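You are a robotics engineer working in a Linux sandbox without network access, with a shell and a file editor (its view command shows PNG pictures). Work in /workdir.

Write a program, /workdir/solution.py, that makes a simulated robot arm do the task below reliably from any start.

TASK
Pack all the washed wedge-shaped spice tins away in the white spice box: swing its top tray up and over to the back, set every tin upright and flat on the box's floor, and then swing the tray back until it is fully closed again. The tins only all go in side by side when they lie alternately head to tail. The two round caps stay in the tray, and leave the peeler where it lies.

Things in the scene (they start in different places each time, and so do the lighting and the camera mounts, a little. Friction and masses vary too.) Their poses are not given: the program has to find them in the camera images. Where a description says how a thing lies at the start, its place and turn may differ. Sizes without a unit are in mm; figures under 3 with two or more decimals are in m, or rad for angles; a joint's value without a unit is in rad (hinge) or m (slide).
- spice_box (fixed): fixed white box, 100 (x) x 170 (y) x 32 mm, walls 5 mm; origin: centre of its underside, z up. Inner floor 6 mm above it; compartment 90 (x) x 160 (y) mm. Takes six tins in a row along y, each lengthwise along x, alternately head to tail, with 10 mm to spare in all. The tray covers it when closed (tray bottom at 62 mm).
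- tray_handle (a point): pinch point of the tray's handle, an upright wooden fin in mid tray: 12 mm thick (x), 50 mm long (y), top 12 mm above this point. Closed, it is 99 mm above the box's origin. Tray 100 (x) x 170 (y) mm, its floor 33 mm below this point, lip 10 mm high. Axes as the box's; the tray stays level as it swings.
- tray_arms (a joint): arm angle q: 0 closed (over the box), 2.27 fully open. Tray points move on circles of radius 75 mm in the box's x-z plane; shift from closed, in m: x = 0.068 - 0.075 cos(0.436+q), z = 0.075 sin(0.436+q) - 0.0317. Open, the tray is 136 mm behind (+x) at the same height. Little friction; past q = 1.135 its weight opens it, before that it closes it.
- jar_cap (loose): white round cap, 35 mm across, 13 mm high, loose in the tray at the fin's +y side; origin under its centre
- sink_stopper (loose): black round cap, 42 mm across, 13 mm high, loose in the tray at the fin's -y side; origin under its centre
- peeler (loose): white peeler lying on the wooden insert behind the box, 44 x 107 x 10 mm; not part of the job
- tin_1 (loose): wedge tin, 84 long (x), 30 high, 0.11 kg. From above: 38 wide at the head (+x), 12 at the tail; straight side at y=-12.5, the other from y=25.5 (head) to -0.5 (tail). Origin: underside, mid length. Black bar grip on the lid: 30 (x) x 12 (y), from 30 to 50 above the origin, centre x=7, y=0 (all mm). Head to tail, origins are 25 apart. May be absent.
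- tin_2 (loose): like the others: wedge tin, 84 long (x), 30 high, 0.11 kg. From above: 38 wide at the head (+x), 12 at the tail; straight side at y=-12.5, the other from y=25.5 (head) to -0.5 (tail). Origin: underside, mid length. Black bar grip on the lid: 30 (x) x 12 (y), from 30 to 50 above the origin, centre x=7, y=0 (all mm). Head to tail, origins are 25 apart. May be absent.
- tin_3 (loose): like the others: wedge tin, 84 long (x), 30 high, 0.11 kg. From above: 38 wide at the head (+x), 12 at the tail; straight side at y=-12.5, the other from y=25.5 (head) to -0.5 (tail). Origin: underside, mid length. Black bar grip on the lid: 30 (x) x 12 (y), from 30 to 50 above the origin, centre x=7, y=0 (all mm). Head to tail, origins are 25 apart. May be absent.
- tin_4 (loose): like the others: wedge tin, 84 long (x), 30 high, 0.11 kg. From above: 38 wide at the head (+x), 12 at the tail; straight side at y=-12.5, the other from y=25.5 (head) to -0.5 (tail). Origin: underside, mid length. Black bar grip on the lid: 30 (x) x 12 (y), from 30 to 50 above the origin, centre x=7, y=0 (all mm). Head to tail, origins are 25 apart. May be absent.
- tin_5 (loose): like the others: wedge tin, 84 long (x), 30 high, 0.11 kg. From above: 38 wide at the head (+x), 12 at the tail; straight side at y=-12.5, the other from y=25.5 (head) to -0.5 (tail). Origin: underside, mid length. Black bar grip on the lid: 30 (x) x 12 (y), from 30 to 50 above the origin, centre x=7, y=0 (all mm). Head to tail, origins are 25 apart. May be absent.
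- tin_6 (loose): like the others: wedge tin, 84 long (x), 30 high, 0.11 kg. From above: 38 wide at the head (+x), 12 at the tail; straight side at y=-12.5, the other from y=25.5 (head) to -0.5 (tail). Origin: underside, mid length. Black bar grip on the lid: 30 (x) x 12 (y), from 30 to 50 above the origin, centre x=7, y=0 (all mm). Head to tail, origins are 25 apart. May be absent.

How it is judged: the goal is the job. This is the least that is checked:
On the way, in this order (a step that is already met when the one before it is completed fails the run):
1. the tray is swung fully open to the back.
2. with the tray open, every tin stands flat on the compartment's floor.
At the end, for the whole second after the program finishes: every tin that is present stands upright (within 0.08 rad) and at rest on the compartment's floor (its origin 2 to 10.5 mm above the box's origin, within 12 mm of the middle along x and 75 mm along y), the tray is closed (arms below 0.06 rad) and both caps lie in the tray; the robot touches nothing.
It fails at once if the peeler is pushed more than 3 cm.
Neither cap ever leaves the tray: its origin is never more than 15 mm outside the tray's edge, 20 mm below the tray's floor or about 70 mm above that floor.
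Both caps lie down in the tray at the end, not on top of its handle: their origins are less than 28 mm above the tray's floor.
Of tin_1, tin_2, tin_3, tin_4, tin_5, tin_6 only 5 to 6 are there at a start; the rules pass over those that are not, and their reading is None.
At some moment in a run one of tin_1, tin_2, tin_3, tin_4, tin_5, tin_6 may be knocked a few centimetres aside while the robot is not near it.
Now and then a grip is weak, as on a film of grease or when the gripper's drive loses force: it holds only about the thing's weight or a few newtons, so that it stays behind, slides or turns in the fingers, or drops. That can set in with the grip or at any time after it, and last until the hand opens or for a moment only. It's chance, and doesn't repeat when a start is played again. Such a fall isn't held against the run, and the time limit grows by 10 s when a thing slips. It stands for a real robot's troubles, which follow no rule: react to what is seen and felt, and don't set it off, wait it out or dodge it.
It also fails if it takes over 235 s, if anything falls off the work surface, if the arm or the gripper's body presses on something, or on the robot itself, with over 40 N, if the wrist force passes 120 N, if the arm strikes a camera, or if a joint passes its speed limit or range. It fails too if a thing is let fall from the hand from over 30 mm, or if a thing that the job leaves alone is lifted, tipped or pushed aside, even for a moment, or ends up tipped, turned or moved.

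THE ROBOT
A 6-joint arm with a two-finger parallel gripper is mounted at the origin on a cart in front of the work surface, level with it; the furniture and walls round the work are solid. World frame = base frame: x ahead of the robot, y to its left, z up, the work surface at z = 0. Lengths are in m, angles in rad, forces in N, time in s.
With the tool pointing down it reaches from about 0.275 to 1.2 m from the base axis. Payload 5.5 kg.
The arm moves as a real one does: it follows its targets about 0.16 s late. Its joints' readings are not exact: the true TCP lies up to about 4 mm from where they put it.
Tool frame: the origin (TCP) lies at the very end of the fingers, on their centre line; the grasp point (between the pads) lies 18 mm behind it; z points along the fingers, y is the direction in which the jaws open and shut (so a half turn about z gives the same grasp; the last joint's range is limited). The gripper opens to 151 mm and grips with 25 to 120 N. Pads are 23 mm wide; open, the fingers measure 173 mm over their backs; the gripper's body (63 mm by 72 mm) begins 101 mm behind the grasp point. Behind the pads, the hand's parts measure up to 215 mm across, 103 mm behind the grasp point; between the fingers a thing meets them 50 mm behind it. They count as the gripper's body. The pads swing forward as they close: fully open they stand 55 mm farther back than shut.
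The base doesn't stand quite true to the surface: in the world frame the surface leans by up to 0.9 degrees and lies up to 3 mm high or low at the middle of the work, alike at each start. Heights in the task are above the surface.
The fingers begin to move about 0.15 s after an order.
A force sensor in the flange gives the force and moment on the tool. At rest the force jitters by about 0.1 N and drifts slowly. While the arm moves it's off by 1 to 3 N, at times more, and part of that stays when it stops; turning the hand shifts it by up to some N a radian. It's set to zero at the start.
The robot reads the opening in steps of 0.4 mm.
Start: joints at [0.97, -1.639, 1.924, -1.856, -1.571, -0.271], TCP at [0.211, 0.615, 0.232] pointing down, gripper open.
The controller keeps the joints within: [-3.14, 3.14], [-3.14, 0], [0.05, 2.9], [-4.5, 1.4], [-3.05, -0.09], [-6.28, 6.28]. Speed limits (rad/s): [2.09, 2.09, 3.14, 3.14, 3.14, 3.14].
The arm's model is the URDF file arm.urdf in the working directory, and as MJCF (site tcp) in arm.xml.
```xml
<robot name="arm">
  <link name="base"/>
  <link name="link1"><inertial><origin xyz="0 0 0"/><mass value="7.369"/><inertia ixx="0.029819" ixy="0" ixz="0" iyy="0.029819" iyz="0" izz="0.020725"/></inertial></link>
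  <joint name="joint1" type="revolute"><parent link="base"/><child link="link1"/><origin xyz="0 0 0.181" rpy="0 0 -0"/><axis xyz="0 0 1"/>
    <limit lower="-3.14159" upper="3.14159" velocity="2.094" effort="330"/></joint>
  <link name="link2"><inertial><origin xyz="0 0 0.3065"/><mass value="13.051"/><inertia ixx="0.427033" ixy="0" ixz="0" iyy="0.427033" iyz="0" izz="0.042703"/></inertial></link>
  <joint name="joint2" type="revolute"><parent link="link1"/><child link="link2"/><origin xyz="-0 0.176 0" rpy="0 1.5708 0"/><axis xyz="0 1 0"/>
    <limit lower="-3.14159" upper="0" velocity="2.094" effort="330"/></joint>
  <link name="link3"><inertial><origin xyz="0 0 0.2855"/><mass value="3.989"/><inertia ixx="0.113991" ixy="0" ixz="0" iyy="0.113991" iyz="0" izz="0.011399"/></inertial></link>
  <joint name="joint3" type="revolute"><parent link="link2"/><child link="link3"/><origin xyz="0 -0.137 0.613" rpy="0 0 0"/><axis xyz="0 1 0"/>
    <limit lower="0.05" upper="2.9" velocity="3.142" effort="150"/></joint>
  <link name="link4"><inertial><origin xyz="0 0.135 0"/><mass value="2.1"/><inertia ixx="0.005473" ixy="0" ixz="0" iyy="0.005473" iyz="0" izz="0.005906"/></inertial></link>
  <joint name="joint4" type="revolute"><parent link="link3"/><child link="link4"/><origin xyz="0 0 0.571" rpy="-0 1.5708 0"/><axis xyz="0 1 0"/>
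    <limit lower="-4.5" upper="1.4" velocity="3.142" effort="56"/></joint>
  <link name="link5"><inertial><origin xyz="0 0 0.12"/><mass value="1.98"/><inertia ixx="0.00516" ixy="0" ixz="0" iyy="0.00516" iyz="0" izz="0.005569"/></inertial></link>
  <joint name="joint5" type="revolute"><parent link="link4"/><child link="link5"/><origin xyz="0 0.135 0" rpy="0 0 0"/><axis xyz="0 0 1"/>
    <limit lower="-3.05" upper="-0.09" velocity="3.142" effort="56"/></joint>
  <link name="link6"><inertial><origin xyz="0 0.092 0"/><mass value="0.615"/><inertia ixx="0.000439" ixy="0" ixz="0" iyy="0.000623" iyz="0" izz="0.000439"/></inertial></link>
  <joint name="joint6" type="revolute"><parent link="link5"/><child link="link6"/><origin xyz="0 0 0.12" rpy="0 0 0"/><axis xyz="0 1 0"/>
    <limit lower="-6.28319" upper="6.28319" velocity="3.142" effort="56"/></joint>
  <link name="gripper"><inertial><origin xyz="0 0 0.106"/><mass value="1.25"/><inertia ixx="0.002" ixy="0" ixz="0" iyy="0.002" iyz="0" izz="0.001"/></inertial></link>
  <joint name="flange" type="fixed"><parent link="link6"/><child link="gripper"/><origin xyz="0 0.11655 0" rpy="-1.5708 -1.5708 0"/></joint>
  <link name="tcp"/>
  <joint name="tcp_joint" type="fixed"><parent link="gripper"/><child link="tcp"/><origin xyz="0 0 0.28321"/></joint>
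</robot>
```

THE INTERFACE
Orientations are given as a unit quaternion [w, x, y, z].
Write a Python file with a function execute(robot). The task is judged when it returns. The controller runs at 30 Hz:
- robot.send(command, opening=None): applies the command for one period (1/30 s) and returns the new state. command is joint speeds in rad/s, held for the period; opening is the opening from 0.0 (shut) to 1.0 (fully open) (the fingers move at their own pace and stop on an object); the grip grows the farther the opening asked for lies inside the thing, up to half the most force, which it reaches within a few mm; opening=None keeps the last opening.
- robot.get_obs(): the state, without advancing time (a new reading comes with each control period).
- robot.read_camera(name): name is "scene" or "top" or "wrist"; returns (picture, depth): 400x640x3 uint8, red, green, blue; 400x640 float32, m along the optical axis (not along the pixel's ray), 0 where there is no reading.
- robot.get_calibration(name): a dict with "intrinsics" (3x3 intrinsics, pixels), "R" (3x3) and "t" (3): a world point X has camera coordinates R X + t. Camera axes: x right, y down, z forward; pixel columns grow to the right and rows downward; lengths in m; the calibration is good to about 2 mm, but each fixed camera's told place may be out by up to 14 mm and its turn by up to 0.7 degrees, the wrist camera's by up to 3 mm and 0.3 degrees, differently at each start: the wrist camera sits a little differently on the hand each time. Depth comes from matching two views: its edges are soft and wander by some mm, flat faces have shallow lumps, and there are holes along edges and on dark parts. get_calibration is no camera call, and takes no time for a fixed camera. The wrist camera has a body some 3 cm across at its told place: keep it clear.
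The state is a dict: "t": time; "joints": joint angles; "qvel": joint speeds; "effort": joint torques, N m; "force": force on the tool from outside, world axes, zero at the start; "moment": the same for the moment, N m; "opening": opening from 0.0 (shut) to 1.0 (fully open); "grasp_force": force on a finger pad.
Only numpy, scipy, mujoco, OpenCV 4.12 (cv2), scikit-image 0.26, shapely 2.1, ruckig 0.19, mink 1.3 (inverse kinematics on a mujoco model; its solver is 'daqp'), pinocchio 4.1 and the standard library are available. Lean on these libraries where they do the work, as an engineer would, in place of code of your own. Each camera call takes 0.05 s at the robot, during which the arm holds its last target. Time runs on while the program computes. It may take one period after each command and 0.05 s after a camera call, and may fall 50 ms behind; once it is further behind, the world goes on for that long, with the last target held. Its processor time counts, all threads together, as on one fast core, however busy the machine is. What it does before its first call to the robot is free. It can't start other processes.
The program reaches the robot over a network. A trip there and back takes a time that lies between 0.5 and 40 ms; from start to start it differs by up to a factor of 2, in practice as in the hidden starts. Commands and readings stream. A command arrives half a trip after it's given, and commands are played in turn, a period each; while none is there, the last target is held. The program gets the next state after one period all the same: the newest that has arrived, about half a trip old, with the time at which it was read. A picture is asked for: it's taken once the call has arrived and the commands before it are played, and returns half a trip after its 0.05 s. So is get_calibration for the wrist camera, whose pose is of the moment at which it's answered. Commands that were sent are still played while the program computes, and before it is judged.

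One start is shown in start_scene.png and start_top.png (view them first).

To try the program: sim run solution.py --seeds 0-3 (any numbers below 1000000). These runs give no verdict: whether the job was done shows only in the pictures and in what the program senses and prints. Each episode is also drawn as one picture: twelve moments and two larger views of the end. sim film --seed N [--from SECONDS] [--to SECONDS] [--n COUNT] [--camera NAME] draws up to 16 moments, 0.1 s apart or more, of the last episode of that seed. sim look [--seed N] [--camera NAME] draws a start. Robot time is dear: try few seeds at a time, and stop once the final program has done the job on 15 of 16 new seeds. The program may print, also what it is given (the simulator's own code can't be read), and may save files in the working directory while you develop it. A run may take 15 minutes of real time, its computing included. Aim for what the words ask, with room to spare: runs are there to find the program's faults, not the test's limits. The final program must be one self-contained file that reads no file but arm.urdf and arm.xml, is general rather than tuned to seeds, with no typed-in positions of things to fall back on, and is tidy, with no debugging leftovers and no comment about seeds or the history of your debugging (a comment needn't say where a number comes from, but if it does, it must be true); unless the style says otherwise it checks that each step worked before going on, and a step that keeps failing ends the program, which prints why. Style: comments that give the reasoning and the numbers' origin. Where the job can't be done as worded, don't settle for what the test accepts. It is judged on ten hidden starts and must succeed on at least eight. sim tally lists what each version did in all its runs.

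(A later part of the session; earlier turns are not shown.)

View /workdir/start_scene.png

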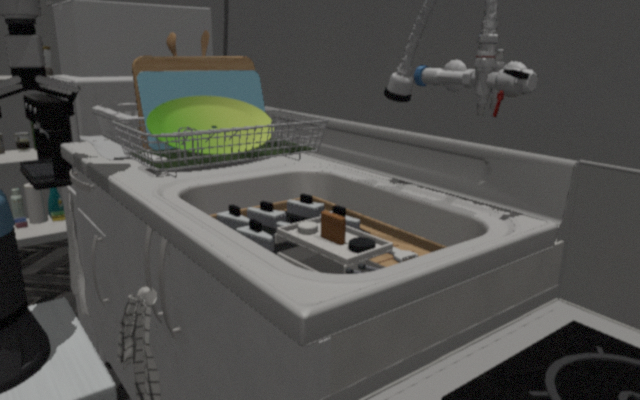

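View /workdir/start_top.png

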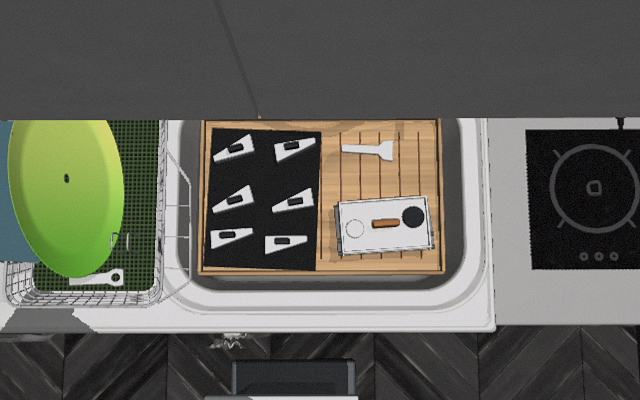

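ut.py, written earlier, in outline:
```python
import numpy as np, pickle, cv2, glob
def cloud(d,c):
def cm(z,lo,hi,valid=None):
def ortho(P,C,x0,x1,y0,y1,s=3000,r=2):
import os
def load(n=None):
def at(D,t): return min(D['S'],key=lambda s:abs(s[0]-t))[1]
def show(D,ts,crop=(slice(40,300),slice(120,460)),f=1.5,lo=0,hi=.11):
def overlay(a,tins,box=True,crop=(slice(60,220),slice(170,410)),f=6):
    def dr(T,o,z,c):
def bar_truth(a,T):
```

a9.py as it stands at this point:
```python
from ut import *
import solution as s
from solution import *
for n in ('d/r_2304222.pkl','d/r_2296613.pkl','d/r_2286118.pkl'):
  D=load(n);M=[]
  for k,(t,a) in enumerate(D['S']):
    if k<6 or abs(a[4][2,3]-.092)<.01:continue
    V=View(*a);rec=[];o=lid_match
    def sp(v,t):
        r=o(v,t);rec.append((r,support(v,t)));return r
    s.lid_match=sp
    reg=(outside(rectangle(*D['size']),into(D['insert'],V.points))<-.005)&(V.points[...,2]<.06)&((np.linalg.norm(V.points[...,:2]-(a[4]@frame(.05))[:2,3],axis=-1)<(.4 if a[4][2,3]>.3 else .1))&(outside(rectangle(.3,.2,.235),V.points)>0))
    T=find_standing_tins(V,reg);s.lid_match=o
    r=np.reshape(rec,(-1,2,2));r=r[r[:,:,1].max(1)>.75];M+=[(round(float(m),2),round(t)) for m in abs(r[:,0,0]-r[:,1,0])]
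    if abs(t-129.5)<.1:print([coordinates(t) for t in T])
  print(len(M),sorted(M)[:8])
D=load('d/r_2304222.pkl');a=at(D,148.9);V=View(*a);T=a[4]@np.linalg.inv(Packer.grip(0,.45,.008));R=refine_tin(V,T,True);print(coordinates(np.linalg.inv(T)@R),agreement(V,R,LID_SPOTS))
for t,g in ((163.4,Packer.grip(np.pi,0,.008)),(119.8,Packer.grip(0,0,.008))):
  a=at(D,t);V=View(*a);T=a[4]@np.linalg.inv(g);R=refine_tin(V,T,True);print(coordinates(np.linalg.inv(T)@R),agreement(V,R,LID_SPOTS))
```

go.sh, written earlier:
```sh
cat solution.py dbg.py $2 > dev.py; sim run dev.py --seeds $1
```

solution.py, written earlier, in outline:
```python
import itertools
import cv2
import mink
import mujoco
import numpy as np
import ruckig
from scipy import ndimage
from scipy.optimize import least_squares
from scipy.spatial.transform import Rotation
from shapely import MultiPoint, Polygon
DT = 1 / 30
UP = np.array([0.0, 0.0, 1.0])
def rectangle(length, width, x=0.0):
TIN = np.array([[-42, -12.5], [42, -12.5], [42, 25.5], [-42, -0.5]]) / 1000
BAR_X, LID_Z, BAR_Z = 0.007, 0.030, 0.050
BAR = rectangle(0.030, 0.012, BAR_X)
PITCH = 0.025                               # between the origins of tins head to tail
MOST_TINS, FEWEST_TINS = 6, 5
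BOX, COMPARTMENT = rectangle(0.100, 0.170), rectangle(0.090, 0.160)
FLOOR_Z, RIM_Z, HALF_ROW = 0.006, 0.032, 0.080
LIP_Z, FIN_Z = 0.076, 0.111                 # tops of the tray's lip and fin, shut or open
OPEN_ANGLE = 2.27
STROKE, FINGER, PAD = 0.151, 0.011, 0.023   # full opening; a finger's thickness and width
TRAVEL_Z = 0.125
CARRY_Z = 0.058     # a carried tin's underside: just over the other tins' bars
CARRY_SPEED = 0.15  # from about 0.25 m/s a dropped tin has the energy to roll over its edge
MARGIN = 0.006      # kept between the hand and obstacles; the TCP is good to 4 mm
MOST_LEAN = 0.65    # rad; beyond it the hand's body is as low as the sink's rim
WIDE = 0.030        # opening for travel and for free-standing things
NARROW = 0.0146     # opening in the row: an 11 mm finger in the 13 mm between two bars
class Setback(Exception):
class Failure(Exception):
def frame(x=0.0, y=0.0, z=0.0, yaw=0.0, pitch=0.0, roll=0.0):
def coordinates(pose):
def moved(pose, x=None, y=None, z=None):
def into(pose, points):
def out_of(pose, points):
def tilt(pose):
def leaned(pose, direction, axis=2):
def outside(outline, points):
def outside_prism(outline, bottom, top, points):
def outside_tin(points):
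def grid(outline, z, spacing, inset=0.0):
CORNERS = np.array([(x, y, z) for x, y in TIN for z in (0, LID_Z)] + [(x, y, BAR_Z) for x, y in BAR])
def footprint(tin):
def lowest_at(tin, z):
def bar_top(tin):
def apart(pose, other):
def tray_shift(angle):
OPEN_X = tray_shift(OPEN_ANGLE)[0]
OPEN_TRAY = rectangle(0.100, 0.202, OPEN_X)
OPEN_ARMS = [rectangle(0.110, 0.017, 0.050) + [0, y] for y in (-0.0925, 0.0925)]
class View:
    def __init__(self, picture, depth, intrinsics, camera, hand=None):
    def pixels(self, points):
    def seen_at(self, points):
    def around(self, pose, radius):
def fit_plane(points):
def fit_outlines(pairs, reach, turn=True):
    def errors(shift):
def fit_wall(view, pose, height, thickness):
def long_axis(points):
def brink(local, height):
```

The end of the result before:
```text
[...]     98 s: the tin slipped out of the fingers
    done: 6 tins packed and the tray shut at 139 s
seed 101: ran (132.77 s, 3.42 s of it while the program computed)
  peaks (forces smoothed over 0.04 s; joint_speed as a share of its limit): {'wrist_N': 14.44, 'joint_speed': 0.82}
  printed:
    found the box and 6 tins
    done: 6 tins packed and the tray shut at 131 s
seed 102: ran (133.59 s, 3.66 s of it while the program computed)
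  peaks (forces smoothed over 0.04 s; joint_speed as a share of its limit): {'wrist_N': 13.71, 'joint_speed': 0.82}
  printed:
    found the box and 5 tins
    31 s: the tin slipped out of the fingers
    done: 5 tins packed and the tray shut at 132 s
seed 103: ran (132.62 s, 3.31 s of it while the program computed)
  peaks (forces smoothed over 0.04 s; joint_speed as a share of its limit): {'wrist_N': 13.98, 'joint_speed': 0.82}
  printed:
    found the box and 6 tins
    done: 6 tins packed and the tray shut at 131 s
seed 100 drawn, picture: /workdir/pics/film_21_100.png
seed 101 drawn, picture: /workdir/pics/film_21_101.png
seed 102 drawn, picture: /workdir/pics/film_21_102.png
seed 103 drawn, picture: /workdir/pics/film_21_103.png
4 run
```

```bash
cd /workdir; sim run solution.py --seeds 104-109 | grep -v drawn
```

```bash
cd /workdir; cat > a9.py <<'E'
from ut import *
from solution import *
for n in sorted(glob.glob('d/r_*')):
  D=load(n);a=D['S'][0][1];V=View(*a);p=V.points[:,250:400];xf=np.median(p[10:60,:,0]);g=a[0][:160,250:400].astype(float).sum(2)
  z=np.median(p[...,2],axis=1);r=int(np.argmax(z<.4));ray=np.array([0,(r-1-a[2][1,2])/a[2][1,1],1])@a[3][:3,:3].T;c=a[3][:3,3]
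  L=D['L'];still=np.r_[[False]*14,(abs(L[14:,1:7]-L[:-14,1:7]).max(1)<1e-9)]&(L[:,3]>.12)
  print(round(xf,3),'underside',round(c[2]+ray[2]*(xf-c[0])/ray[0],3),'worst rest error mm',(np.linalg.norm(L[still,1:4]-L[still,12:15],axis=1).max()*1000).round(2))
E
python3 a9.py
```

```text
seed 104: ran (220.49 s, 9.06 s of it while the program computed)
  peaks (forces smoothed over 0.04 s; joint_speed as a share of its limit): {'wrist_N': 28.27, 'joint_speed': 0.82}
  printed:
    found the box and 6 tins
    120 s: the fingers came down on something
    131 s: the fingers came down on something
    136 s: the fingers came down on something
    142 s: the fingers came down on something
    147 s: the fingers came down on something
    152 s: the fingers came down on something
    163 s: the fingers came down on something
    172 s: the fingers came down on something
    181 s: the fingers came down on something
    185 s: the fingers came down on something
    191 s: the fingers came down on something
    200 s: the fingers came down on something
    208 s: the fingers came down on something
    219 s: the fingers came down on something
    stopped: too many tries at the tins have failed
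seed 105: ran (144.53 s, 3.42 s of it while the program computed)
  peaks (forces smoothed over 0.04 s; joint_speed as a share of its limit): {'wrist_N': 12.59, 'joint_speed': 0.82}
  printed:
    found the box and 5 tins
    64 s: no firm grip on the bar (12 mm, 4 N)
    69 s: the tin slipped out of the fingers
    done: 5 tins packed and the tray shut at 143 s
seed 106: ran (132.47 s, 3.36 s of it while the program computed)
  peaks (forces smoothed over 0.04 s; joint_speed as a share of its limit): {'wrist_N': 14.42, 'joint_speed': 0.82}
  printed:
    found the box and 6 tins
    done: 6 tins packed and the tray shut at 131 s
seed 107: ran (141.85 s, 3.11 s of it while the program computed)
  peaks (forces smoothed over 0.04 s; joint_speed as a share of its limit): {'wrist_N': 12.43, 'joint_speed': 0.82}
  printed:
    found the box and 6 tins
    32 s: the tin slipped out of the fingers
    done: 6 tins packed and the tray shut at 140 s
seed 108: ran (132.11 s, 2.46 s of it while the program computed)
  peaks (forces smoothed over 0.04 s; joint_speed as a share of its limit): {'wrist_N': 14.25, 'joint_speed': 0.82}
  printed:
    found the box and 6 tins
    done: 6 tins packed and the tray shut at 131 s
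seed 109: ran (129.82 s, 2.78 s of it while the program computed)
  peaks (forces smoothed over 0.04 s; joint_speed as a share of its limit): {'wrist_N': 18.96, 'joint_speed': 0.82}
  printed:
    found the box and 6 tins
    done: 6 tins packed and the tray shut at 128 s
6 run
```

```text
Traceback (most recent call last):
  File "/workdir/a9.py", line 7, in <module>
    print(round(xf,3),'underside',round(c[2]+ray[2]*(xf-c[0])/ray[0],3),'worst rest error mm',(np.linalg.norm(L[still,1:4]-L[still,12:15],axis=1).max()*1000).round(2))
                                                                                               ~~~~~~~~~~~~~~~~~~~~~~~~~~~~~~~~~~~~~~~~~~~~~~~~~~~~~~^^
ValueError: zero-size array to reduction operation maximum which has no identity
```

```bash
cd /workdir; sim film --seed 104 --from 100 --to 137 --n 12 --camera wrist; sed -i 's/\[False\]\*14,(abs(L\[14:,1:7\]-L\[:-14,1:7\])/[False]*8,(abs(L[8:,1:7]-L[:-8,1:7])/' a9.py; python3 a9.py; ls -t pics | head -12
```

```text
picture: /workdir/pics/part_2_104.png
0.569 underside 0.718 worst rest error mm 0.2
0.569 underside 0.718 worst rest error mm 0.21
0.553 underside 0.707 worst rest error mm 0.2
0.564 underside 0.715 worst rest error mm 0.23
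0.568 underside 0.726 worst rest error mm 0.25
0.55 underside 0.709 worst rest error mm 0.2
0.551 underside 0.719 worst rest error mm 0.24
0.561 underside 0.705 worst rest error mm 0.23
0.557 underside 0.723 worst rest error mm 0.2
0.573 underside 0.719 worst rest error mm 0.23
0.565 underside 0.718 worst rest error mm 0.22
part_2_104.png
film_27_109.png
film_27_108.png
film_27_107.png
film_27_106.png
film_27_105.png
film_27_104.png
film_21_103.png
film_21_102.png
film_21_101.png
film_21_100.png
a.png
```

View /workdir/pics/part_2_104.png

View /workdir/pics/film_27_104.png

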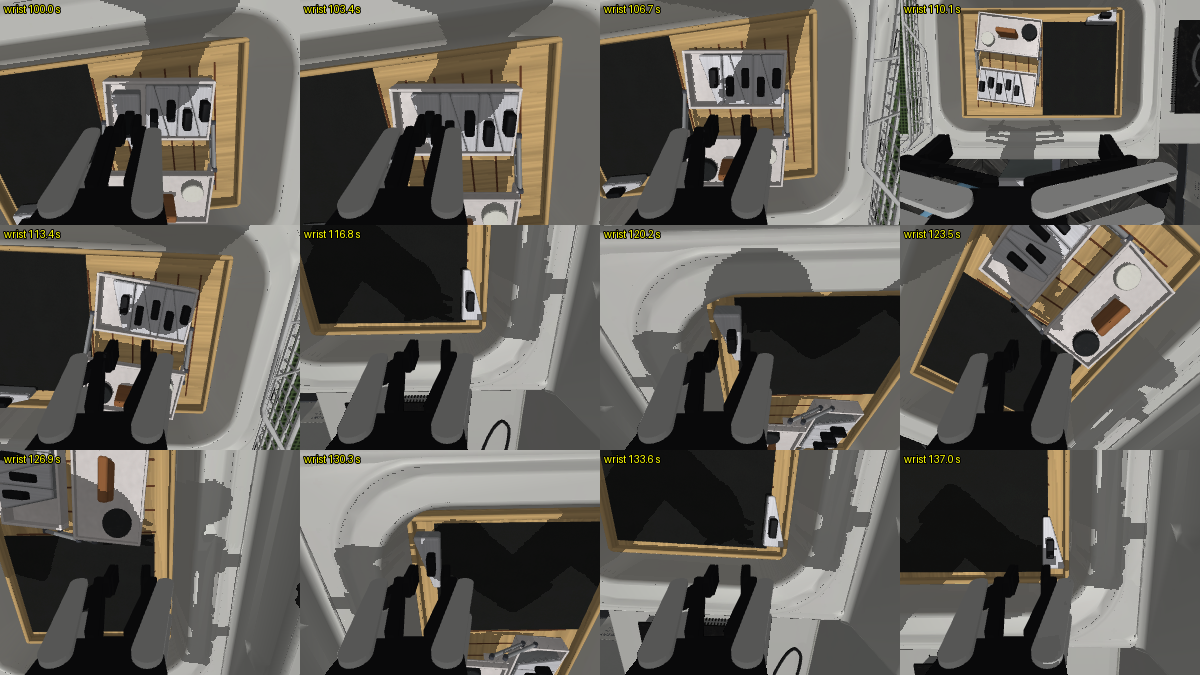

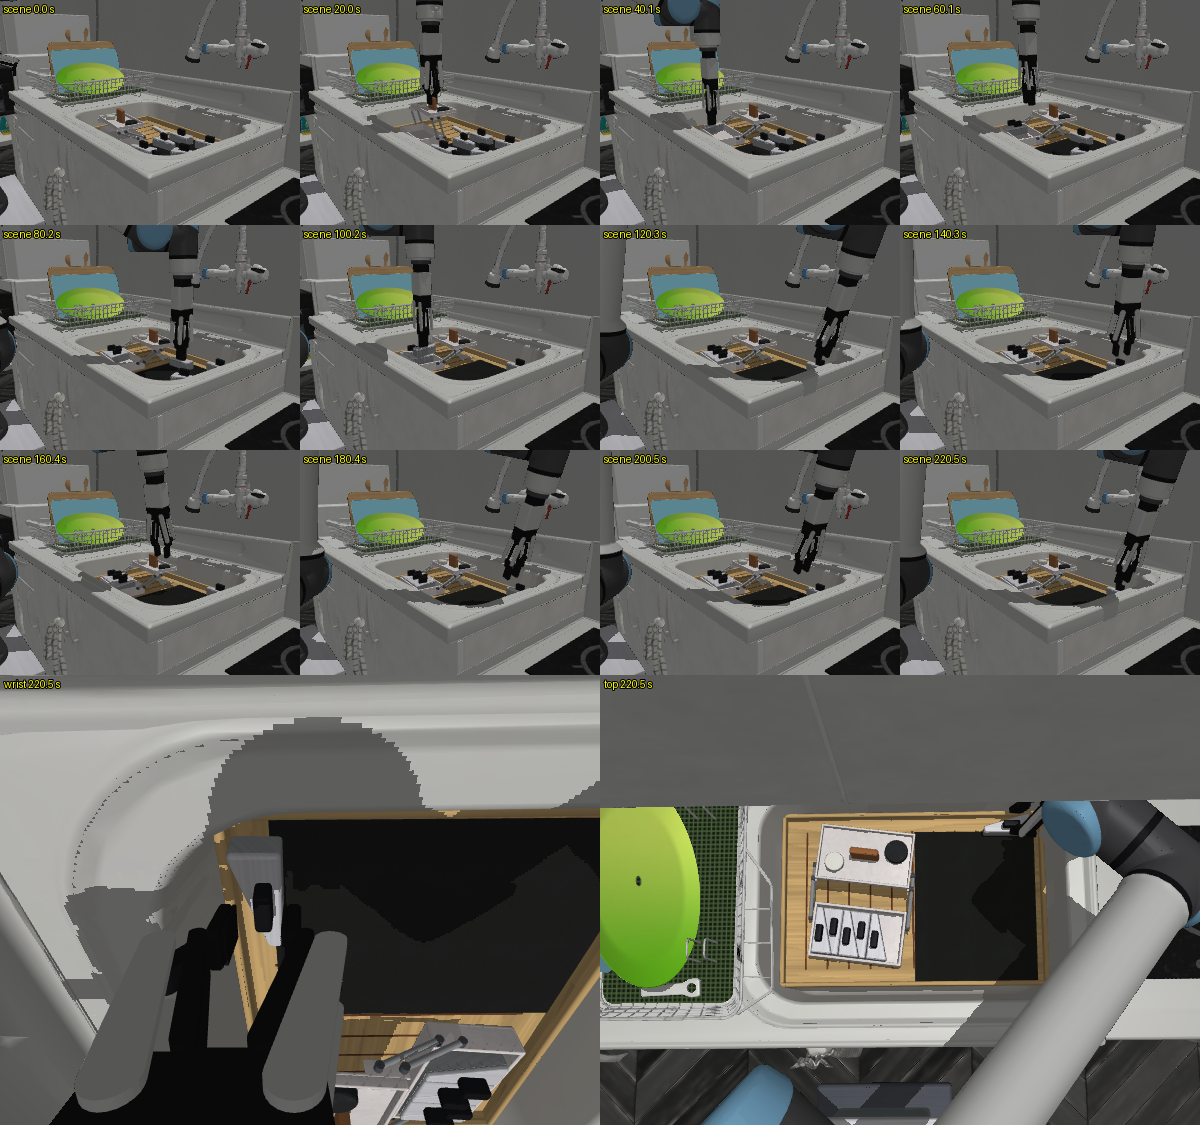

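```bash
cd /workdir; cat > hit.py <<'E'

_pk=Packer.pick
def _pk2(s,tin,grip,op):
    try:_pk(s,tin,grip,op)
    except Setback as e:
        if 'came down' in str(e): raise Failure('dev stop')
        raise
Packer.pick=_pk2
_s1=Arm.step;_H=[]
def _s2(s,v):
    _s1(s,v);R=(s.work@s.pose)[:3,:3];_H.append((s.state['force']@R,s.state['moment']@R))
    if len(_H)>6 and np.linalg.norm(_H[-1][0]-_H[-6][0])>14: print('hit %.2f'%s.state['t'],'F',(_H[-1][0]-_H[-6][0]).round(1),'M',(_H[-1][1]-_H[-6][1]).round(2),_f(s.work@s.measured()))
Arm.step=_s2
E
bash go.sh 104 hit.py | cut -c1-330 | tail -32
```

```text
      52.4 measure_held (5.3 -0.1 -32.7 | -180.0 0.0 0.0) gap 7.6 F 61
      59.9 observe (-2.6 42.2 5.6 | -0.1 0.0 0.0)0.90 (0.7 67.1 5.7 | -180.1 0.0 0.0)1.00
      62.2 observe (-15.7 -275.4 1.0 | -268.5 0.0 0.0)0.99
      62.2 plan grip (7.0 0.0 32.0 | 0.0 0.0 0.0) open 30.0 legs 3 entry -11.0 span -17.0 54.5
    hit 65.04 F [ 3.1  2.2 17.6] M [ 1.06 -1.17 -0.02] (443.1 -248.0 119.1 | -275.8 -0.4 0.6)
      68.4 measure_held (-7.0 -0.2 -32.9 | 0.0 0.0 0.0) gap 7.6 F 61
      75.8 observe (-2.0 42.3 5.7 | -0.1 0.0 0.0)0.99 (0.5 67.0 5.8 | -180.0 0.0 0.0)1.00 (-0.2 17.2 5.6 | -179.1 0.0 0.0)1.00
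      77.9 observe (159.0 -138.7 0.1 | -80.4 0.0 0.0)1.00
      77.9 plan grip (7.0 0.0 32.0 | -180.0 0.0 0.0) open 30.0 legs 4 entry 14.5 span 8.5 67.5
    hit 80.70 F [ 3.3  3.3 16.6] M [ 1.39 -1.08 -0.01] (633.6 -148.6 117.1 | -267.7 -0.5 0.5)
      84.5 measure_held (4.6 -0.1 -38.4 | -180.0 0.0 0.0) gap 5.7 F 67
      91.9 observe (0.7 67.3 5.7 | -179.7 0.0 0.0)1.00 (-3.4 41.9 5.6 | 0.1 0.0 0.0)0.86 (-2.6 -7.2 5.5 | -0.2 0.0 0.0)0.97 (0.5 17.7 5.7 | -179.9 0.0 0.0)1.00
      94.2 observe (88.3 -271.0 0.6 | -242.8 0.0 0.0)0.96
      94.2 plan grip (7.0 0.0 32.0 | 0.0 0.0 0.0) open 30.0 legs 3 entry 38.5 span 32.5 54.5
    hit 97.03 F [ 3.8  1.8 16.6] M [ 0.77 -1.45 -0.01] (543.7 -257.3 117.6 | -250.1 -0.7 0.4)
      100.1 measure_held (-6.6 -0.3 -33.0 | 0.0 0.0 0.0) gap 7.6 F 61
      107.4 observe (-2.4 42.2 5.7 | -0.0 0.0 0.0)0.99 (-3.3 -7.6 5.5 | 0.3 0.0 0.0)0.87 (0.6 67.2 5.8 | -180.2 0.0 0.0)0.99 (0.2 17.7 5.7 | -179.0 0.0 0.0)1.00 (0.3 -32.0 5.5 | -179.3 0.0 0.0)0.96
      111.3 observe (-2.4 -8.4 7.2 | 0.4 0.0 0.0)0.82 (-1.4 42.6 6.9 | -0.4 0.0 0.0)0.94 (3.0 17.6 7.2 | -183.5 0.0 0.0)0.83 (3.6 -31.9 7.0 | -180.2 0.0 0.0)0.86 (3.0 67.5 6.8 | -179.9 0.0 0.0)0.94 (234.1 -247.4 3.0 | -84.4 0.0 0.0)0.83
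      115.2 observe (-3.2 42.0 5.6 | 0.1 0.0 0.0)0.90 (0.4 17.6 5.6 | -179.5 0.0 0.0)1.00 (0.9 67.2 5.6 | -180.1 0.0 0.0)0.99 (-2.9 -7.6 5.5 | 0.2 0.0 0.0)0.92 (0.1 -32.2 5.4 | -179.6 0.0 0.0)1.00
      117.7 observe (231.8 -251.4 0.9 | -83.5 0.0 0.0)1.00
      117.7 plan grip (5.8 0.0 33.7 | 0.0 8.6 0.0) open 30.0 legs 3 entry 62.8 span 58.0 67.5
    hit 123.35 F [-3.  -7.5 18.8] M [-0.08 -0.05 -0.06] (691.1 -271.7 136.4 | -90.9 9.1 -0.6)
    hit 123.38 F [ -6.  -16.4  28.8] M [-0.72  0.14 -0.07] (691.7 -271.9 136.0 | -90.9 9.0 -0.5)
    hit 123.42 F [ -5.5 -17.4  28.2] M [-0.77  0.15 -0.06] (692.1 -272.3 135.9 | -90.9 8.9 -0.4)
    hit 123.45 F [-3.6 -8.7 15.4] M [-0.38  0.13 -0.01] (692.1 -272.3 136.1 | -90.9 9.0 -0.4)
    hit 123.52 F [  0.6   3.9 -14.6] M [-0.11  0.15  0.04] (691.6 -272.1 136.6 | -90.9 9.0 -0.5)
    hit 123.55 F [  4.5  14.1 -25.3] M [ 0.59 -0.05  0.07] (691.5 -272.0 136.8 | -90.9 9.0 -0.5)
    stopped: dev stop
    d/r_2318789.pkl
    weak [[81.8, 14.9], [81.9, 13.0], [81.9, 30.0]]
seed 104 drawn, picture: /workdir/pics/film_28_104.png
1 run
```

```bash
cd /workdir && wc -l solution.py && sed -n 1,520p solution.py
```

```bash
cd /workdir && sed -n 520,900p solution.py
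```

```bash
cd /workdir && sed -n 900,1400p solution.py; cat go.sh dbg.py ed.py hit.py
```

```text
1253 solution.py
"""Pack the wedge-shaped spice tins into the spice box.

The top camera finds the sink's wooden insert; everything finer comes from the
wrist camera's depth, which doesn't care about light and shadow. The tray is swung
open, the tins are set in head to tail from the end farthest from the mat, each
pushed up against the row so that the 10 mm to spare are left for the last, and the
tray is swung shut. Every step is checked by sight or by force.

Lengths are in m. Poses are 4x4 matrices, given in the box's frame once the box has
been found. The hand's frame has its origin at the TCP, z pointing back up the
fingers, y along the jaws' travel and x towards the wrist camera.
"""
import itertools

import cv2
import mink
import mujoco
import numpy as np
import ruckig
from scipy import ndimage
from scipy.optimize import least_squares
from scipy.spatial.transform import Rotation
from shapely import MultiPoint, Polygon

DT = 1 / 30
UP = np.array([0.0, 0.0, 1.0])


def rectangle(length, width, x=0.0):
    return np.array([[-1, -1], [1, -1], [1, 1], [-1, 1]]) * [length / 2, width / 2] + [x, 0]


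# Sizes from the task. Outlines run anticlockwise.
TIN = np.array([[-42, -12.5], [42, -12.5], [42, 25.5], [-42, -0.5]]) / 1000
BAR_X, LID_Z, BAR_Z = 0.007, 0.030, 0.050
BAR = rectangle(0.030, 0.012, BAR_X)
PITCH = 0.025                               # between the origins of tins head to tail
MOST_TINS, FEWEST_TINS = 6, 5
BOX, COMPARTMENT = rectangle(0.100, 0.170), rectangle(0.090, 0.160)
FLOOR_Z, RIM_Z, HALF_ROW = 0.006, 0.032, 0.080
LIP_Z, FIN_Z = 0.076, 0.111                 # tops of the tray's lip and fin, shut or open
OPEN_ANGLE = 2.27
STROKE, FINGER, PAD = 0.151, 0.011, 0.023   # full opening; a finger's thickness and width

# The wall cabinet's underside is about 0.61 above the box's origin (top camera's depth).
# The wrist's axis is 0.40 above the TCP and its housing some 0.06 more, so this height
# clears both the cabinet and the fin.
TRAVEL_Z = 0.125
CARRY_Z = 0.058     # a carried tin's underside: just over the other tins' bars
CARRY_SPEED = 0.15  # from about 0.25 m/s a dropped tin has the energy to roll over its edge
MARGIN = 0.006      # kept between the hand and obstacles; the TCP is good to 4 mm
MOST_LEAN = 0.65    # rad; beyond it the hand's body is as low as the sink's rim
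WIDE = 0.030        # opening for travel and for free-standing things
NARROW = 0.0146     # opening in the row: an 11 mm finger in the 13 mm between two bars


class Setback(Exception):
    """A step didn't work, but may when tried again."""


class Failure(Exception):
    """The job can't be finished."""


# ---------------------------------------------------------------- geometry

def frame(x=0.0, y=0.0, z=0.0, yaw=0.0, pitch=0.0, roll=0.0):
    pose = np.eye(4)
    pose[:3, :3] = Rotation.from_euler("ZYX", [yaw, pitch, roll]).as_matrix()
    pose[:3, 3] = x, y, z
    return pose


def coordinates(pose):
    """The inverse of frame(). Yaw wraps at 0.7 rad, which keeps the last joint in range
    and turns the wrist camera past the robot's side rather than past the tap."""
    yaw, pitch, roll = Rotation.from_matrix(pose[:3, :3]).as_euler("ZYX")
    return np.r_[pose[:3, 3], 0.7 - (0.7 - yaw) % (2 * np.pi), pitch, roll]


def moved(pose, x=None, y=None, z=None):
    """The pose with the given position coordinates replaced."""
    pose = pose.copy()
    for axis, value in enumerate((x, y, z)):
        if value is not None:
            pose[axis, 3] = value
    return pose


def into(pose, points):
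    return (points - pose[:3, 3]) @ pose[:3, :3]


def out_of(pose, points):
    return points @ pose[:3, :3].T + pose[:3, 3]


def tilt(pose):
    return np.arccos(np.clip(pose[2, 2], -1, 1))


def leaned(pose, direction, axis=2):
    """The pose turned the shortest way until one of its axes has the given direction."""
    pose = pose.copy()
    pose[:3, :3] = Rotation.align_vectors([direction], [pose[:3, axis]])[0].as_matrix() @ pose[:3, :3]
    return pose


def outside(outline, points):
    """How far points lie outside a convex outline, seen from above (negative inside)."""
    edges = np.roll(outline, -1, axis=0) - outline
    normals = edges[:, ::-1] * [1, -1] / np.linalg.norm(edges, axis=1)[:, None]
    return np.maximum.reduce([points[..., 0] * nx + points[..., 1] * ny - offset for (nx, ny), offset
                              in zip(normals, (outline * normals).sum(1))])


def outside_prism(outline, bottom, top, points):
    z = points[..., 2]
    return np.maximum(outside(outline, points), np.maximum(bottom - z, z - top))


def outside_tin(points):
    """Signed distance from the tin's surface, for points in the tin's frame."""
    return np.minimum(outside_prism(TIN, 0, LID_Z, points), outside_prism(BAR, 0, BAR_Z, points))


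def grid(outline, z, spacing, inset=0.0):
    """Points that fill an outline at a height."""
    axes = [np.linspace(lo + inset, hi - inset, int((hi - lo) / spacing) + 2)
            for lo, hi in zip(outline.min(0), outline.max(0))]
    points = np.array([(x, y, z) for x, y in itertools.product(*axes)])
    return points[outside(outline, points) < 1e-6 - inset]


CORNERS = np.array([(x, y, z) for x, y in TIN for z in (0, LID_Z)] + [(x, y, BAR_Z) for x, y in BAR])


def footprint(tin):
    return MultiPoint(out_of(tin, CORNERS)[:, :2]).convex_hull


def lowest_at(tin, z):
    """The tin raised or lowered until its lowest corner is at a height."""
    return frame(z=z - out_of(tin, CORNERS)[:, 2].min()) @ tin


def bar_top(tin):
    return out_of(tin, np.array([BAR_X, 0, BAR_Z]))


def apart(pose, other):
    return np.linalg.norm(pose[:2, 3] - other[:2, 3])


def tray_shift(angle):
    """Where the tray is, from shut, at an angle of its arms (the task's formula)."""
    return np.array([0.068 - 0.075 * np.cos(0.436 + angle), 0, 0.075 * np.sin(0.436 + angle) - 0.0317])


OPEN_X = tray_shift(OPEN_ANGLE)[0]
# The open tray and the arms beside it, whose pivots stand up to 101 mm from the box's
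# middle (wrist camera's depth).
OPEN_TRAY = rectangle(0.100, 0.202, OPEN_X)
OPEN_ARMS = [rectangle(0.110, 0.017, 0.050) + [0, y] for y in (-0.0925, 0.0925)]


# ---------------------------------------------------------------- sight

class View:
    """One picture as an image of 3-D points; NaN where the hand is in the way."""

    def __init__(self, picture, depth, intrinsics, camera, hand=None):
        self.intrinsics, self.camera = intrinsics, camera
        # The holes are small, so the nearest reading fills them well.
        nearest = ndimage.distance_transform_edt(depth <= 0, return_distances=False, return_indices=True)
        depth = depth[tuple(nearest)]
        rows, columns = np.indices(depth.shape)
        rays = np.dstack([columns, rows, np.ones(depth.shape)]) @ np.linalg.inv(intrinsics).T
        self.points = out_of(camera, rays * depth[..., None])
        # Soft edges leave points in mid air; they show as steep steps in depth.
        self.solid = cv2.morphologyEx(depth, cv2.MORPH_GRADIENT, np.ones((3, 3))) < 0.02 * depth
        # Over the lightings seen, the wood's hue is 10 to 29 and its saturation about 100.
        self.wood = cv2.inRange(cv2.cvtColor(picture, cv2.COLOR_RGB2HSV), (4, 55, 25), (31, 255, 255)) > 0
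        if hand is not None:
            local = into(hand, self.points)
            own = np.minimum(outside_prism(rectangle(0.032, 0.24), 0.001, 0.3, local),      # fingers
                             outside_prism(rectangle(0.070, 0.24), 0.040, 0.3, local)) < 0  # links
            self.points[ndimage.binary_dilation(own, iterations=4)] = np.nan

    def pixels(self, points):
        projected = into(self.camera, points) @ self.intrinsics.T
        return np.rint(projected[..., :2] / projected[..., 2:]).astype(int)

    def seen_at(self, points):
        """What the camera sees in the directions of the given points."""
        u, v = np.moveaxis(self.pixels(points), -1, 0)
        height, width = self.solid.shape
        seen = self.points[v.clip(0, height - 1), u.clip(0, width - 1)]
        seen[(u < 0) | (u >= width) | (v < 0) | (v >= height)] = np.nan
        return seen

    def around(self, pose, radius):
        """The part of the point image round a pose, in that pose's frame."""
        corners = np.array(list(itertools.product((-radius, radius), (-radius, radius), (0, BAR_Z))))
        pixels = self.pixels(out_of(pose, corners)).clip(0)
        (left, top), (right, bottom) = pixels.min(0), pixels.max(0)
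        return into(pose, self.points[top:bottom + 1, left:right + 1])


def fit_plane(points):
    """Upward normal and height at x = y = 0 of the plane most of the points lie in."""
    design = np.c_[points[:, :2], np.ones(len(points))]
    keep = np.ones(len(points), bool)
    for _ in range(4):
        plane = np.linalg.lstsq(design[keep], points[keep, 2], rcond=None)[0]
        error = abs(points[:, 2] - design @ plane)
        keep = error < 3 * np.median(error) + 1e-4
    normal = np.r_[-plane[:2], 1]
    return normal / np.linalg.norm(normal), plane[2]


def fit_outlines(pairs, reach, turn=True):
    """The shift and turn that lay each (outline, points) pair's outline on its points."""
    pairs = [(outline, points[abs(outside(outline, points)) < reach]) for outline, points in pairs]
    if sum(len(points) for _, points in pairs) < 20:
        return np.eye(4)

    def errors(shift):
        cos, sin = np.cos(shift[2]), np.sin(shift[2])
        gaps = [outside(outline, (points[:, :2] - shift[:2]) @ [[cos, -sin], [sin, cos]])
                for outline, points in pairs]
        # The last term holds still what hidden edges leave undetermined.
        return np.concatenate(gaps + [shift * [0.3, 0.3, 0.01 if turn else 10.0]])

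    x, y, yaw = least_squares(errors, np.zeros(3), loss="cauchy", f_scale=0.0015,
                              x_scale=[1, 1, 20], ftol=1e-4, max_nfev=15).x
    return frame(x, y, 0, yaw)


def fit_wall(view, pose, height, thickness):
    """Refine the pose of the tray or the box from the top of its wall. A ridge is
    blurred alike on both sides, so its middle is truer than any single edge."""
    middle = rectangle(0.100 - thickness, 0.170 - thickness)
    points = view.points.reshape(-1, 3)
    points = points[abs(into(pose, points)[:, 2] - height) < 0.006]
    for reach in (0.012, 0.005, 0.004):
        local = into(pose, points)
        local = local[abs(outside(middle, local)) < reach]
        if len(local) < 800:        # the whole ridge gives some 2500 points
            raise Failure("the wall of the tray or the box is not where it should be")
        ridge = local[local[:, 2] > np.percentile(local[:, 2], 70) - 0.003]
        pose = pose @ fit_outlines([(middle, ridge)], reach)
    return pose


def long_axis(points):
    """Middle and heading of an oblong patch."""
    middle = points.mean(0)
    x, y = np.linalg.svd(points[:, :2] - middle[:2], full_matrices=False)[2][0]
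    return middle, np.arctan2(y, x)


def brink(local, height):
    """The points along which a top face at this height falls away."""
    level = height - 0.003
    z = local[..., 2]
    return local[ndimage.binary_dilation(z < level) & (z >= level) & (z < height + 0.003)]


# The lid as the depth shows it: rounding and blur take 1.2 mm off each long side (measured
# on held tins). On a wedge that would otherwise read as a shift along its length.
LID = TIN + np.array([[0, 1], [0, 1], [0, -1], [0, -1]]) * 0.0012


def refine_tin(view, tin, held=False):
    """Fit a tin's height and tilt to its lid, and the rest to its lid's and bar's edges."""
    for reach in (0.006, 0.005, 0.003):
        local = view.around(tin, 0.055)
        lid = local[(outside(TIN, local) < -0.003) & (outside(BAR, local) > 0.004)
                    & (abs(local[..., 2] - LID_Z) < 1.5 * reach)]
        if len(lid) < 30:
            break
        normal, height = fit_plane(lid)
        if (tin[:3, :3] @ normal)[2] > np.cos(0.05):
            # The depth's lumps fake a degree or two on so small a face: take it as level.
            lid = out_of(tin, lid)
            tin = moved(leaned(tin, UP), z=np.median(lid[:, 2]) - LID_Z)
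        else:
            tin = tin @ leaned(frame(z=height), normal) @ frame(z=-LID_Z)
        local = view.around(tin, 0.055)
        # A held tin's bar is hidden, and the pads fix its heading better than the camera can.
        edges = [(LID, brink(local, LID_Z))] + ([] if held else [(BAR, brink(local, BAR_Z))])
        tin = tin @ fit_outlines(edges, reach, turn=not held)
    return tin


LID_SPOTS = grid(TIN, LID_Z, 0.004, inset=0.002)
BAR_SPOTS = grid(BAR, BAR_Z - 0.002, 0.003, inset=0.002)
PAST_END_SPOTS = np.vstack([grid(rectangle(0.005, 0.016, x), LID_Z, 0.002) for x in (-0.048, 0.048)])
BODY_SPOTS = np.vstack([grid(TIN, z, 0.006, inset=0.002) for z in (0.003, 0.015, 0.027)] + [BAR_SPOTS])


def agreement(view, tin, spots):
    """Shares of the spots on a tin at which the camera sees it, sees through it, and
    sees anything but the hand."""
    expected = out_of(tin, spots)
    seen = view.seen_at(expected)
    there = abs(outside_tin(into(tin, seen))) < 0.0025
    beyond = (seen - expected) @ view.camera[:3, 2] > 0
    return there.mean(), (beyond & ~there).mean(), np.isfinite(seen[:, 0]).mean()


def support(view, tin):
    """Up to 1 for a tin that is there in plain sight, less the worse the pose fits."""
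    shares = [agreement(view, tin, spots) for spots in (LID_SPOTS, BAR_SPOTS)]
    return np.mean([there - 2 * through for there, through, _ in shares])


def lid_match(view, tin):
    """Tells head from tail. The bar is off centre, so the wrong way round the lid falls
    14 mm short at one end and runs on past the other."""
    there, through, _ = agreement(view, tin, LID_SPOTS)
    past_ends = into(tin, view.seen_at(out_of(tin, PAST_END_SPOTS)))
    return there - 2 * through - 0.5 * np.mean(abs(past_ends[:, 2] - LID_Z) < 0.0015)


def find_standing_tins(view, region):
    """The upright or slightly leaning tins whose bars show within a region (a mask of the picture)."""
    points = view.points
    left = points[ndimage.binary_opening(region & view.solid & (points[..., 2] > 0.040))]
    tins = []
    while len(left) > 10:
        # The highest thing left is a bar's top if it is an upright tin at all.
        peak = left[np.argsort(left[:, 2])[-5]]
        near = left[(np.linalg.norm(left - peak, axis=1) < 0.034) & (left[:, 2] > peak[2] - 0.006)]
        patch = connected(near, peak, 0.003)
        middle, yaw = long_axis(patch)
        guesses = [frame(*middle, yaw + turn) @ frame(-BAR_X, 0, -BAR_Z) for turn in (0, np.pi)]
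        spent = np.linalg.norm(left - middle, axis=1) < 0.012
        spent |= np.linalg.norm(left - peak, axis=1) < 0.006
        if len(patch) > 15:
            tin = max((refine_tin(view, guess) for guess in guesses), key=lambda pose: lid_match(view, pose))
            # From far off the fit is rough, but there it only says where to look closer.
            enough = 0.75 if np.linalg.norm(middle - view.camera[:3, 3]) < 0.45 else 0.3
            if support(view, tin) > enough and tilt(tin) < 0.7:
                tins.append(tin)
                spent |= outside_tin(into(tin, left)) < 0.005
        left = left[~spent]
    return tins


def find_fallen_tins(view, region, standing):
    """The tins that lean or lie on a side: large lumps that nothing else explains."""
    points = view.points
    lumps = region & view.solid & (points[..., 2] > 0.014)      # above the 10 mm peeler
    lumps &= (abs(outside(BOX, points) + 0.0025) > 0.005) | (points[..., 2] > RIM_Z + 0.003)
    left = points[ndimage.binary_opening(lumps)]
    for tin in standing:
        left = left[outside_tin(into(tin, left)) > 0.005]
    tins = []
    while len(left) > 100:
        lump = connected(left, left[left[:, 2].argmax()], 0.005)
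        pixel = np.linalg.norm(lump[0] - view.camera[:3, 3]) / view.intrinsics[0, 0]
        if len(lump) * pixel ** 2 > 0.0009:     # under half of the lid, a tin's smallest long face
            tins += fit_fallen_tin(view, lump[::len(lump) // 80 + 1])
        left = left[~np.isin(left[:, 0], lump[:, 0])]
    return tins


def fit_fallen_tin(view, points):
    """A list of the pose, if there is one, in which a tin explains the points."""
    # Slide tins of all orientations, about 15 degrees apart, towards the points.
    turns = Rotation.random(3000, random_state=0).as_matrix()
    turns = turns[turns[:, 2, 2] > -0.25]
    middle = np.array([0.007, 0.001, 0.017])    # its centre of mass, some 12 mm under what shows
    local = (points - points.mean(0) + [0, 0, 0.012]) @ turns + middle
    for _ in range(3):
        gaps = outside_tin(local)
        normals = np.stack([outside_tin(local + nudge) - gaps for nudge in np.eye(3) * 1e-4], axis=-1) * 1e4
        local -= 1.3 * (gaps[..., None] * normals).mean(1, keepdims=True)
    best = np.argsort(abs(outside_tin(local)).mean(1))[:14]

    def errors(change, tin):
        """The points should lie on the tin, and no corner of it below the surface."""
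        tin = tin @ frame(*change)
        return np.r_[outside_tin(into(tin, points)), np.minimum(out_of(tin, CORNERS)[:, 2], 0)]

    def score(tin):
        explained = np.mean(abs(outside_tin(into(tin, points))) < 0.002)
        return explained - 2 * agreement(view, tin, BODY_SPOTS)[1] + 0.5 * agreement(view, tin, BAR_SPOTS)[0]

    tins = []
    for turn, moved_points in zip(turns[best], local[best]):
        tin = frame(*points[0] - turn @ moved_points[0])
        tin[:3, :3] = turn
        fit = least_squares(errors, np.zeros(6), args=(tin,), loss="soft_l1", f_scale=0.001,
                            x_scale=[1, 1, 1, 30, 30, 30], max_nfev=15)
        tins.append(tin @ frame(*fit.x))
    tin = max(tins, key=score)
    if tilt(tin) < 0.7:     # the lid shows, and its edges are more exact than the lump
        tin = max(refine_tin(view, tin), tin, key=lambda pose: support(view, pose))
    return [tin] if score(tin) > 0.9 else []


def connected(points, seed, cell):
    """The points that hang together with the seed, seen from above on a grid."""
    origin = points[:, :2].min(0)
    cells = ((points[:, :2] - origin) / cell).astype(int)
    filled = np.zeros(cells.max(0) + 1, bool)
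    filled[tuple(cells.T)] = True
    labels = ndimage.label(filled, np.ones((3, 3)))[0][tuple(cells.T)]
    return points[labels == labels[np.linalg.norm(points - seed, axis=1).argmin()]]


# ---------------------------------------------------------------- motion

class Arm:
    """Moves the hand along straight lines given in a work frame."""

    FLIP = frame(roll=np.pi)    # between the hand's frame and the tool's

    def __init__(self, robot):
        self.robot = robot
        model = mujoco.MjModel.from_xml_path("arm.xml")
        self.target, self.reading = mink.Configuration(model), mink.Configuration(model)
        self.task = mink.FrameTask("tcp", "site", position_cost=1.0, orientation_cost=1.0)
        self.state = robot.get_obs()
        self.target.update(self.state["joints"])
        self.work = np.eye(4)
        self.camera_shift = np.zeros(3)     # the wrist camera's true place less its told one
        self.opening = STROKE
        self.pose = self.measured()
        self.pose_vector = np.r_[self.pose[:3, 3], Rotation.from_matrix(self.pose[:3, :3]).as_euler("ZYX")]

    def measured(self):
        self.reading.update(self.state["joints"])
        tool = self.reading.get_transform_frame_to_world("tcp", "site").as_matrix()
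        return np.linalg.inv(self.work) @ tool @ self.FLIP

    def force(self):
        return self.state["force"] @ self.work[:3, :3]

    def gap(self):
        return self.state["opening"] * STROKE

    def set_work_frame(self, pose):
        """Work from now on in a frame that is given in the present one."""
        self.work = self.work @ pose
        self.pose = np.linalg.inv(pose) @ self.pose
        self.pose_vector = coordinates(self.pose)

    def step(self, vector):
        """Send one period's joint speeds, which take the target to a pose vector."""
        self.pose_vector, self.pose = vector, frame(*vector)
        before = self.target.q
        self.task.set_target(mink.SE3.from_matrix(self.work @ self.pose @ self.FLIP))
        for _ in range(2):
            change = mink.solve_ik(self.target, [self.task], 1.0, "daqp", damping=1e-9)
            self.target.integrate_inplace(change, 1.0)
        change = self.target.q - before
        change /= max(1.0, (abs(change) / DT / [1.7, 1.7, 2.6, 2.6, 2.6, 2.6]).max())   # 82 % of the limits
        self.target.update(before + change)
        self.state = self.robot.send(change / DT, self.opening / STROKE)

    def wait(self, seconds):
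        for _ in range(round(seconds / DT)):
            self.step(self.pose_vector)

    def settle(self):
        """Wait until the lagging arm has come to rest."""
        self.wait(0.2)
        for _ in range(15):
            if abs(self.state["qvel"]).max() < 0.005:
                break
            self.wait(DT)

    def open(self, opening):
        """Set the opening and wait until the fingers have stopped."""
        self.opening = opening
        self.wait(0.3)
        for _ in range(15):
            before = self.gap()
            self.wait(0.1)
            if abs(self.gap() - before) < 0.0003:
                break

    def path(self, goals, speed=0.3, blend=0.015, start=None):
        """Pose vectors, one a period. Each leg starts and ends at rest, but the next is
        added in over its last `blend` metres, which rounds the corner without a stop."""
        first = here = self.pose_vector if start is None else coordinates(start)
        steps, overlap = np.zeros((0, 6)), 0
        for goal in goals:
            leg = profile(coordinates(goal) - here, speed)
            here = here + leg[-1]
            increments = np.diff(leg, axis=0)
            overlap = min(overlap, len(increments))
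            steps[len(steps) - overlap:] += increments[:overlap]
            steps = np.vstack([steps, increments[overlap:]])
            # A turn counts as the way it takes a point 0.1 m from the TCP.
            remaining = np.linalg.norm((leg[-1] - leg[1:]) * [1, 1, 1, 0.1, 0.1, 0.1], axis=1)
            overlap = min(int((remaining < blend).sum()), len(increments) // 2)
        return first + np.cumsum(steps, axis=0)

    def move(self, *goals, speed=0.3, blend=0.015, watch=None):
        """Move through free space; back off and report if something is in the way."""
        rest = self.force()
        path = self.path(goals, speed, blend)
        for index, vector in enumerate(path):
            self.step(vector)
            # Moving and turning alone shift the reading by up to about 10 N.
            if np.linalg.norm(self.force() - rest) > 20:
                for earlier in path[max(0, index - 14):index][::-1]:
                    self.step(earlier)
                raise Setback("the hand ran into something")
            if watch:
                watch()

    def probe(self, goal, speed, limit):
        """Move slowly from rest until the force against the motion passes the limit.
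        Returns whether it did; the hand is then left where it touched."""
```

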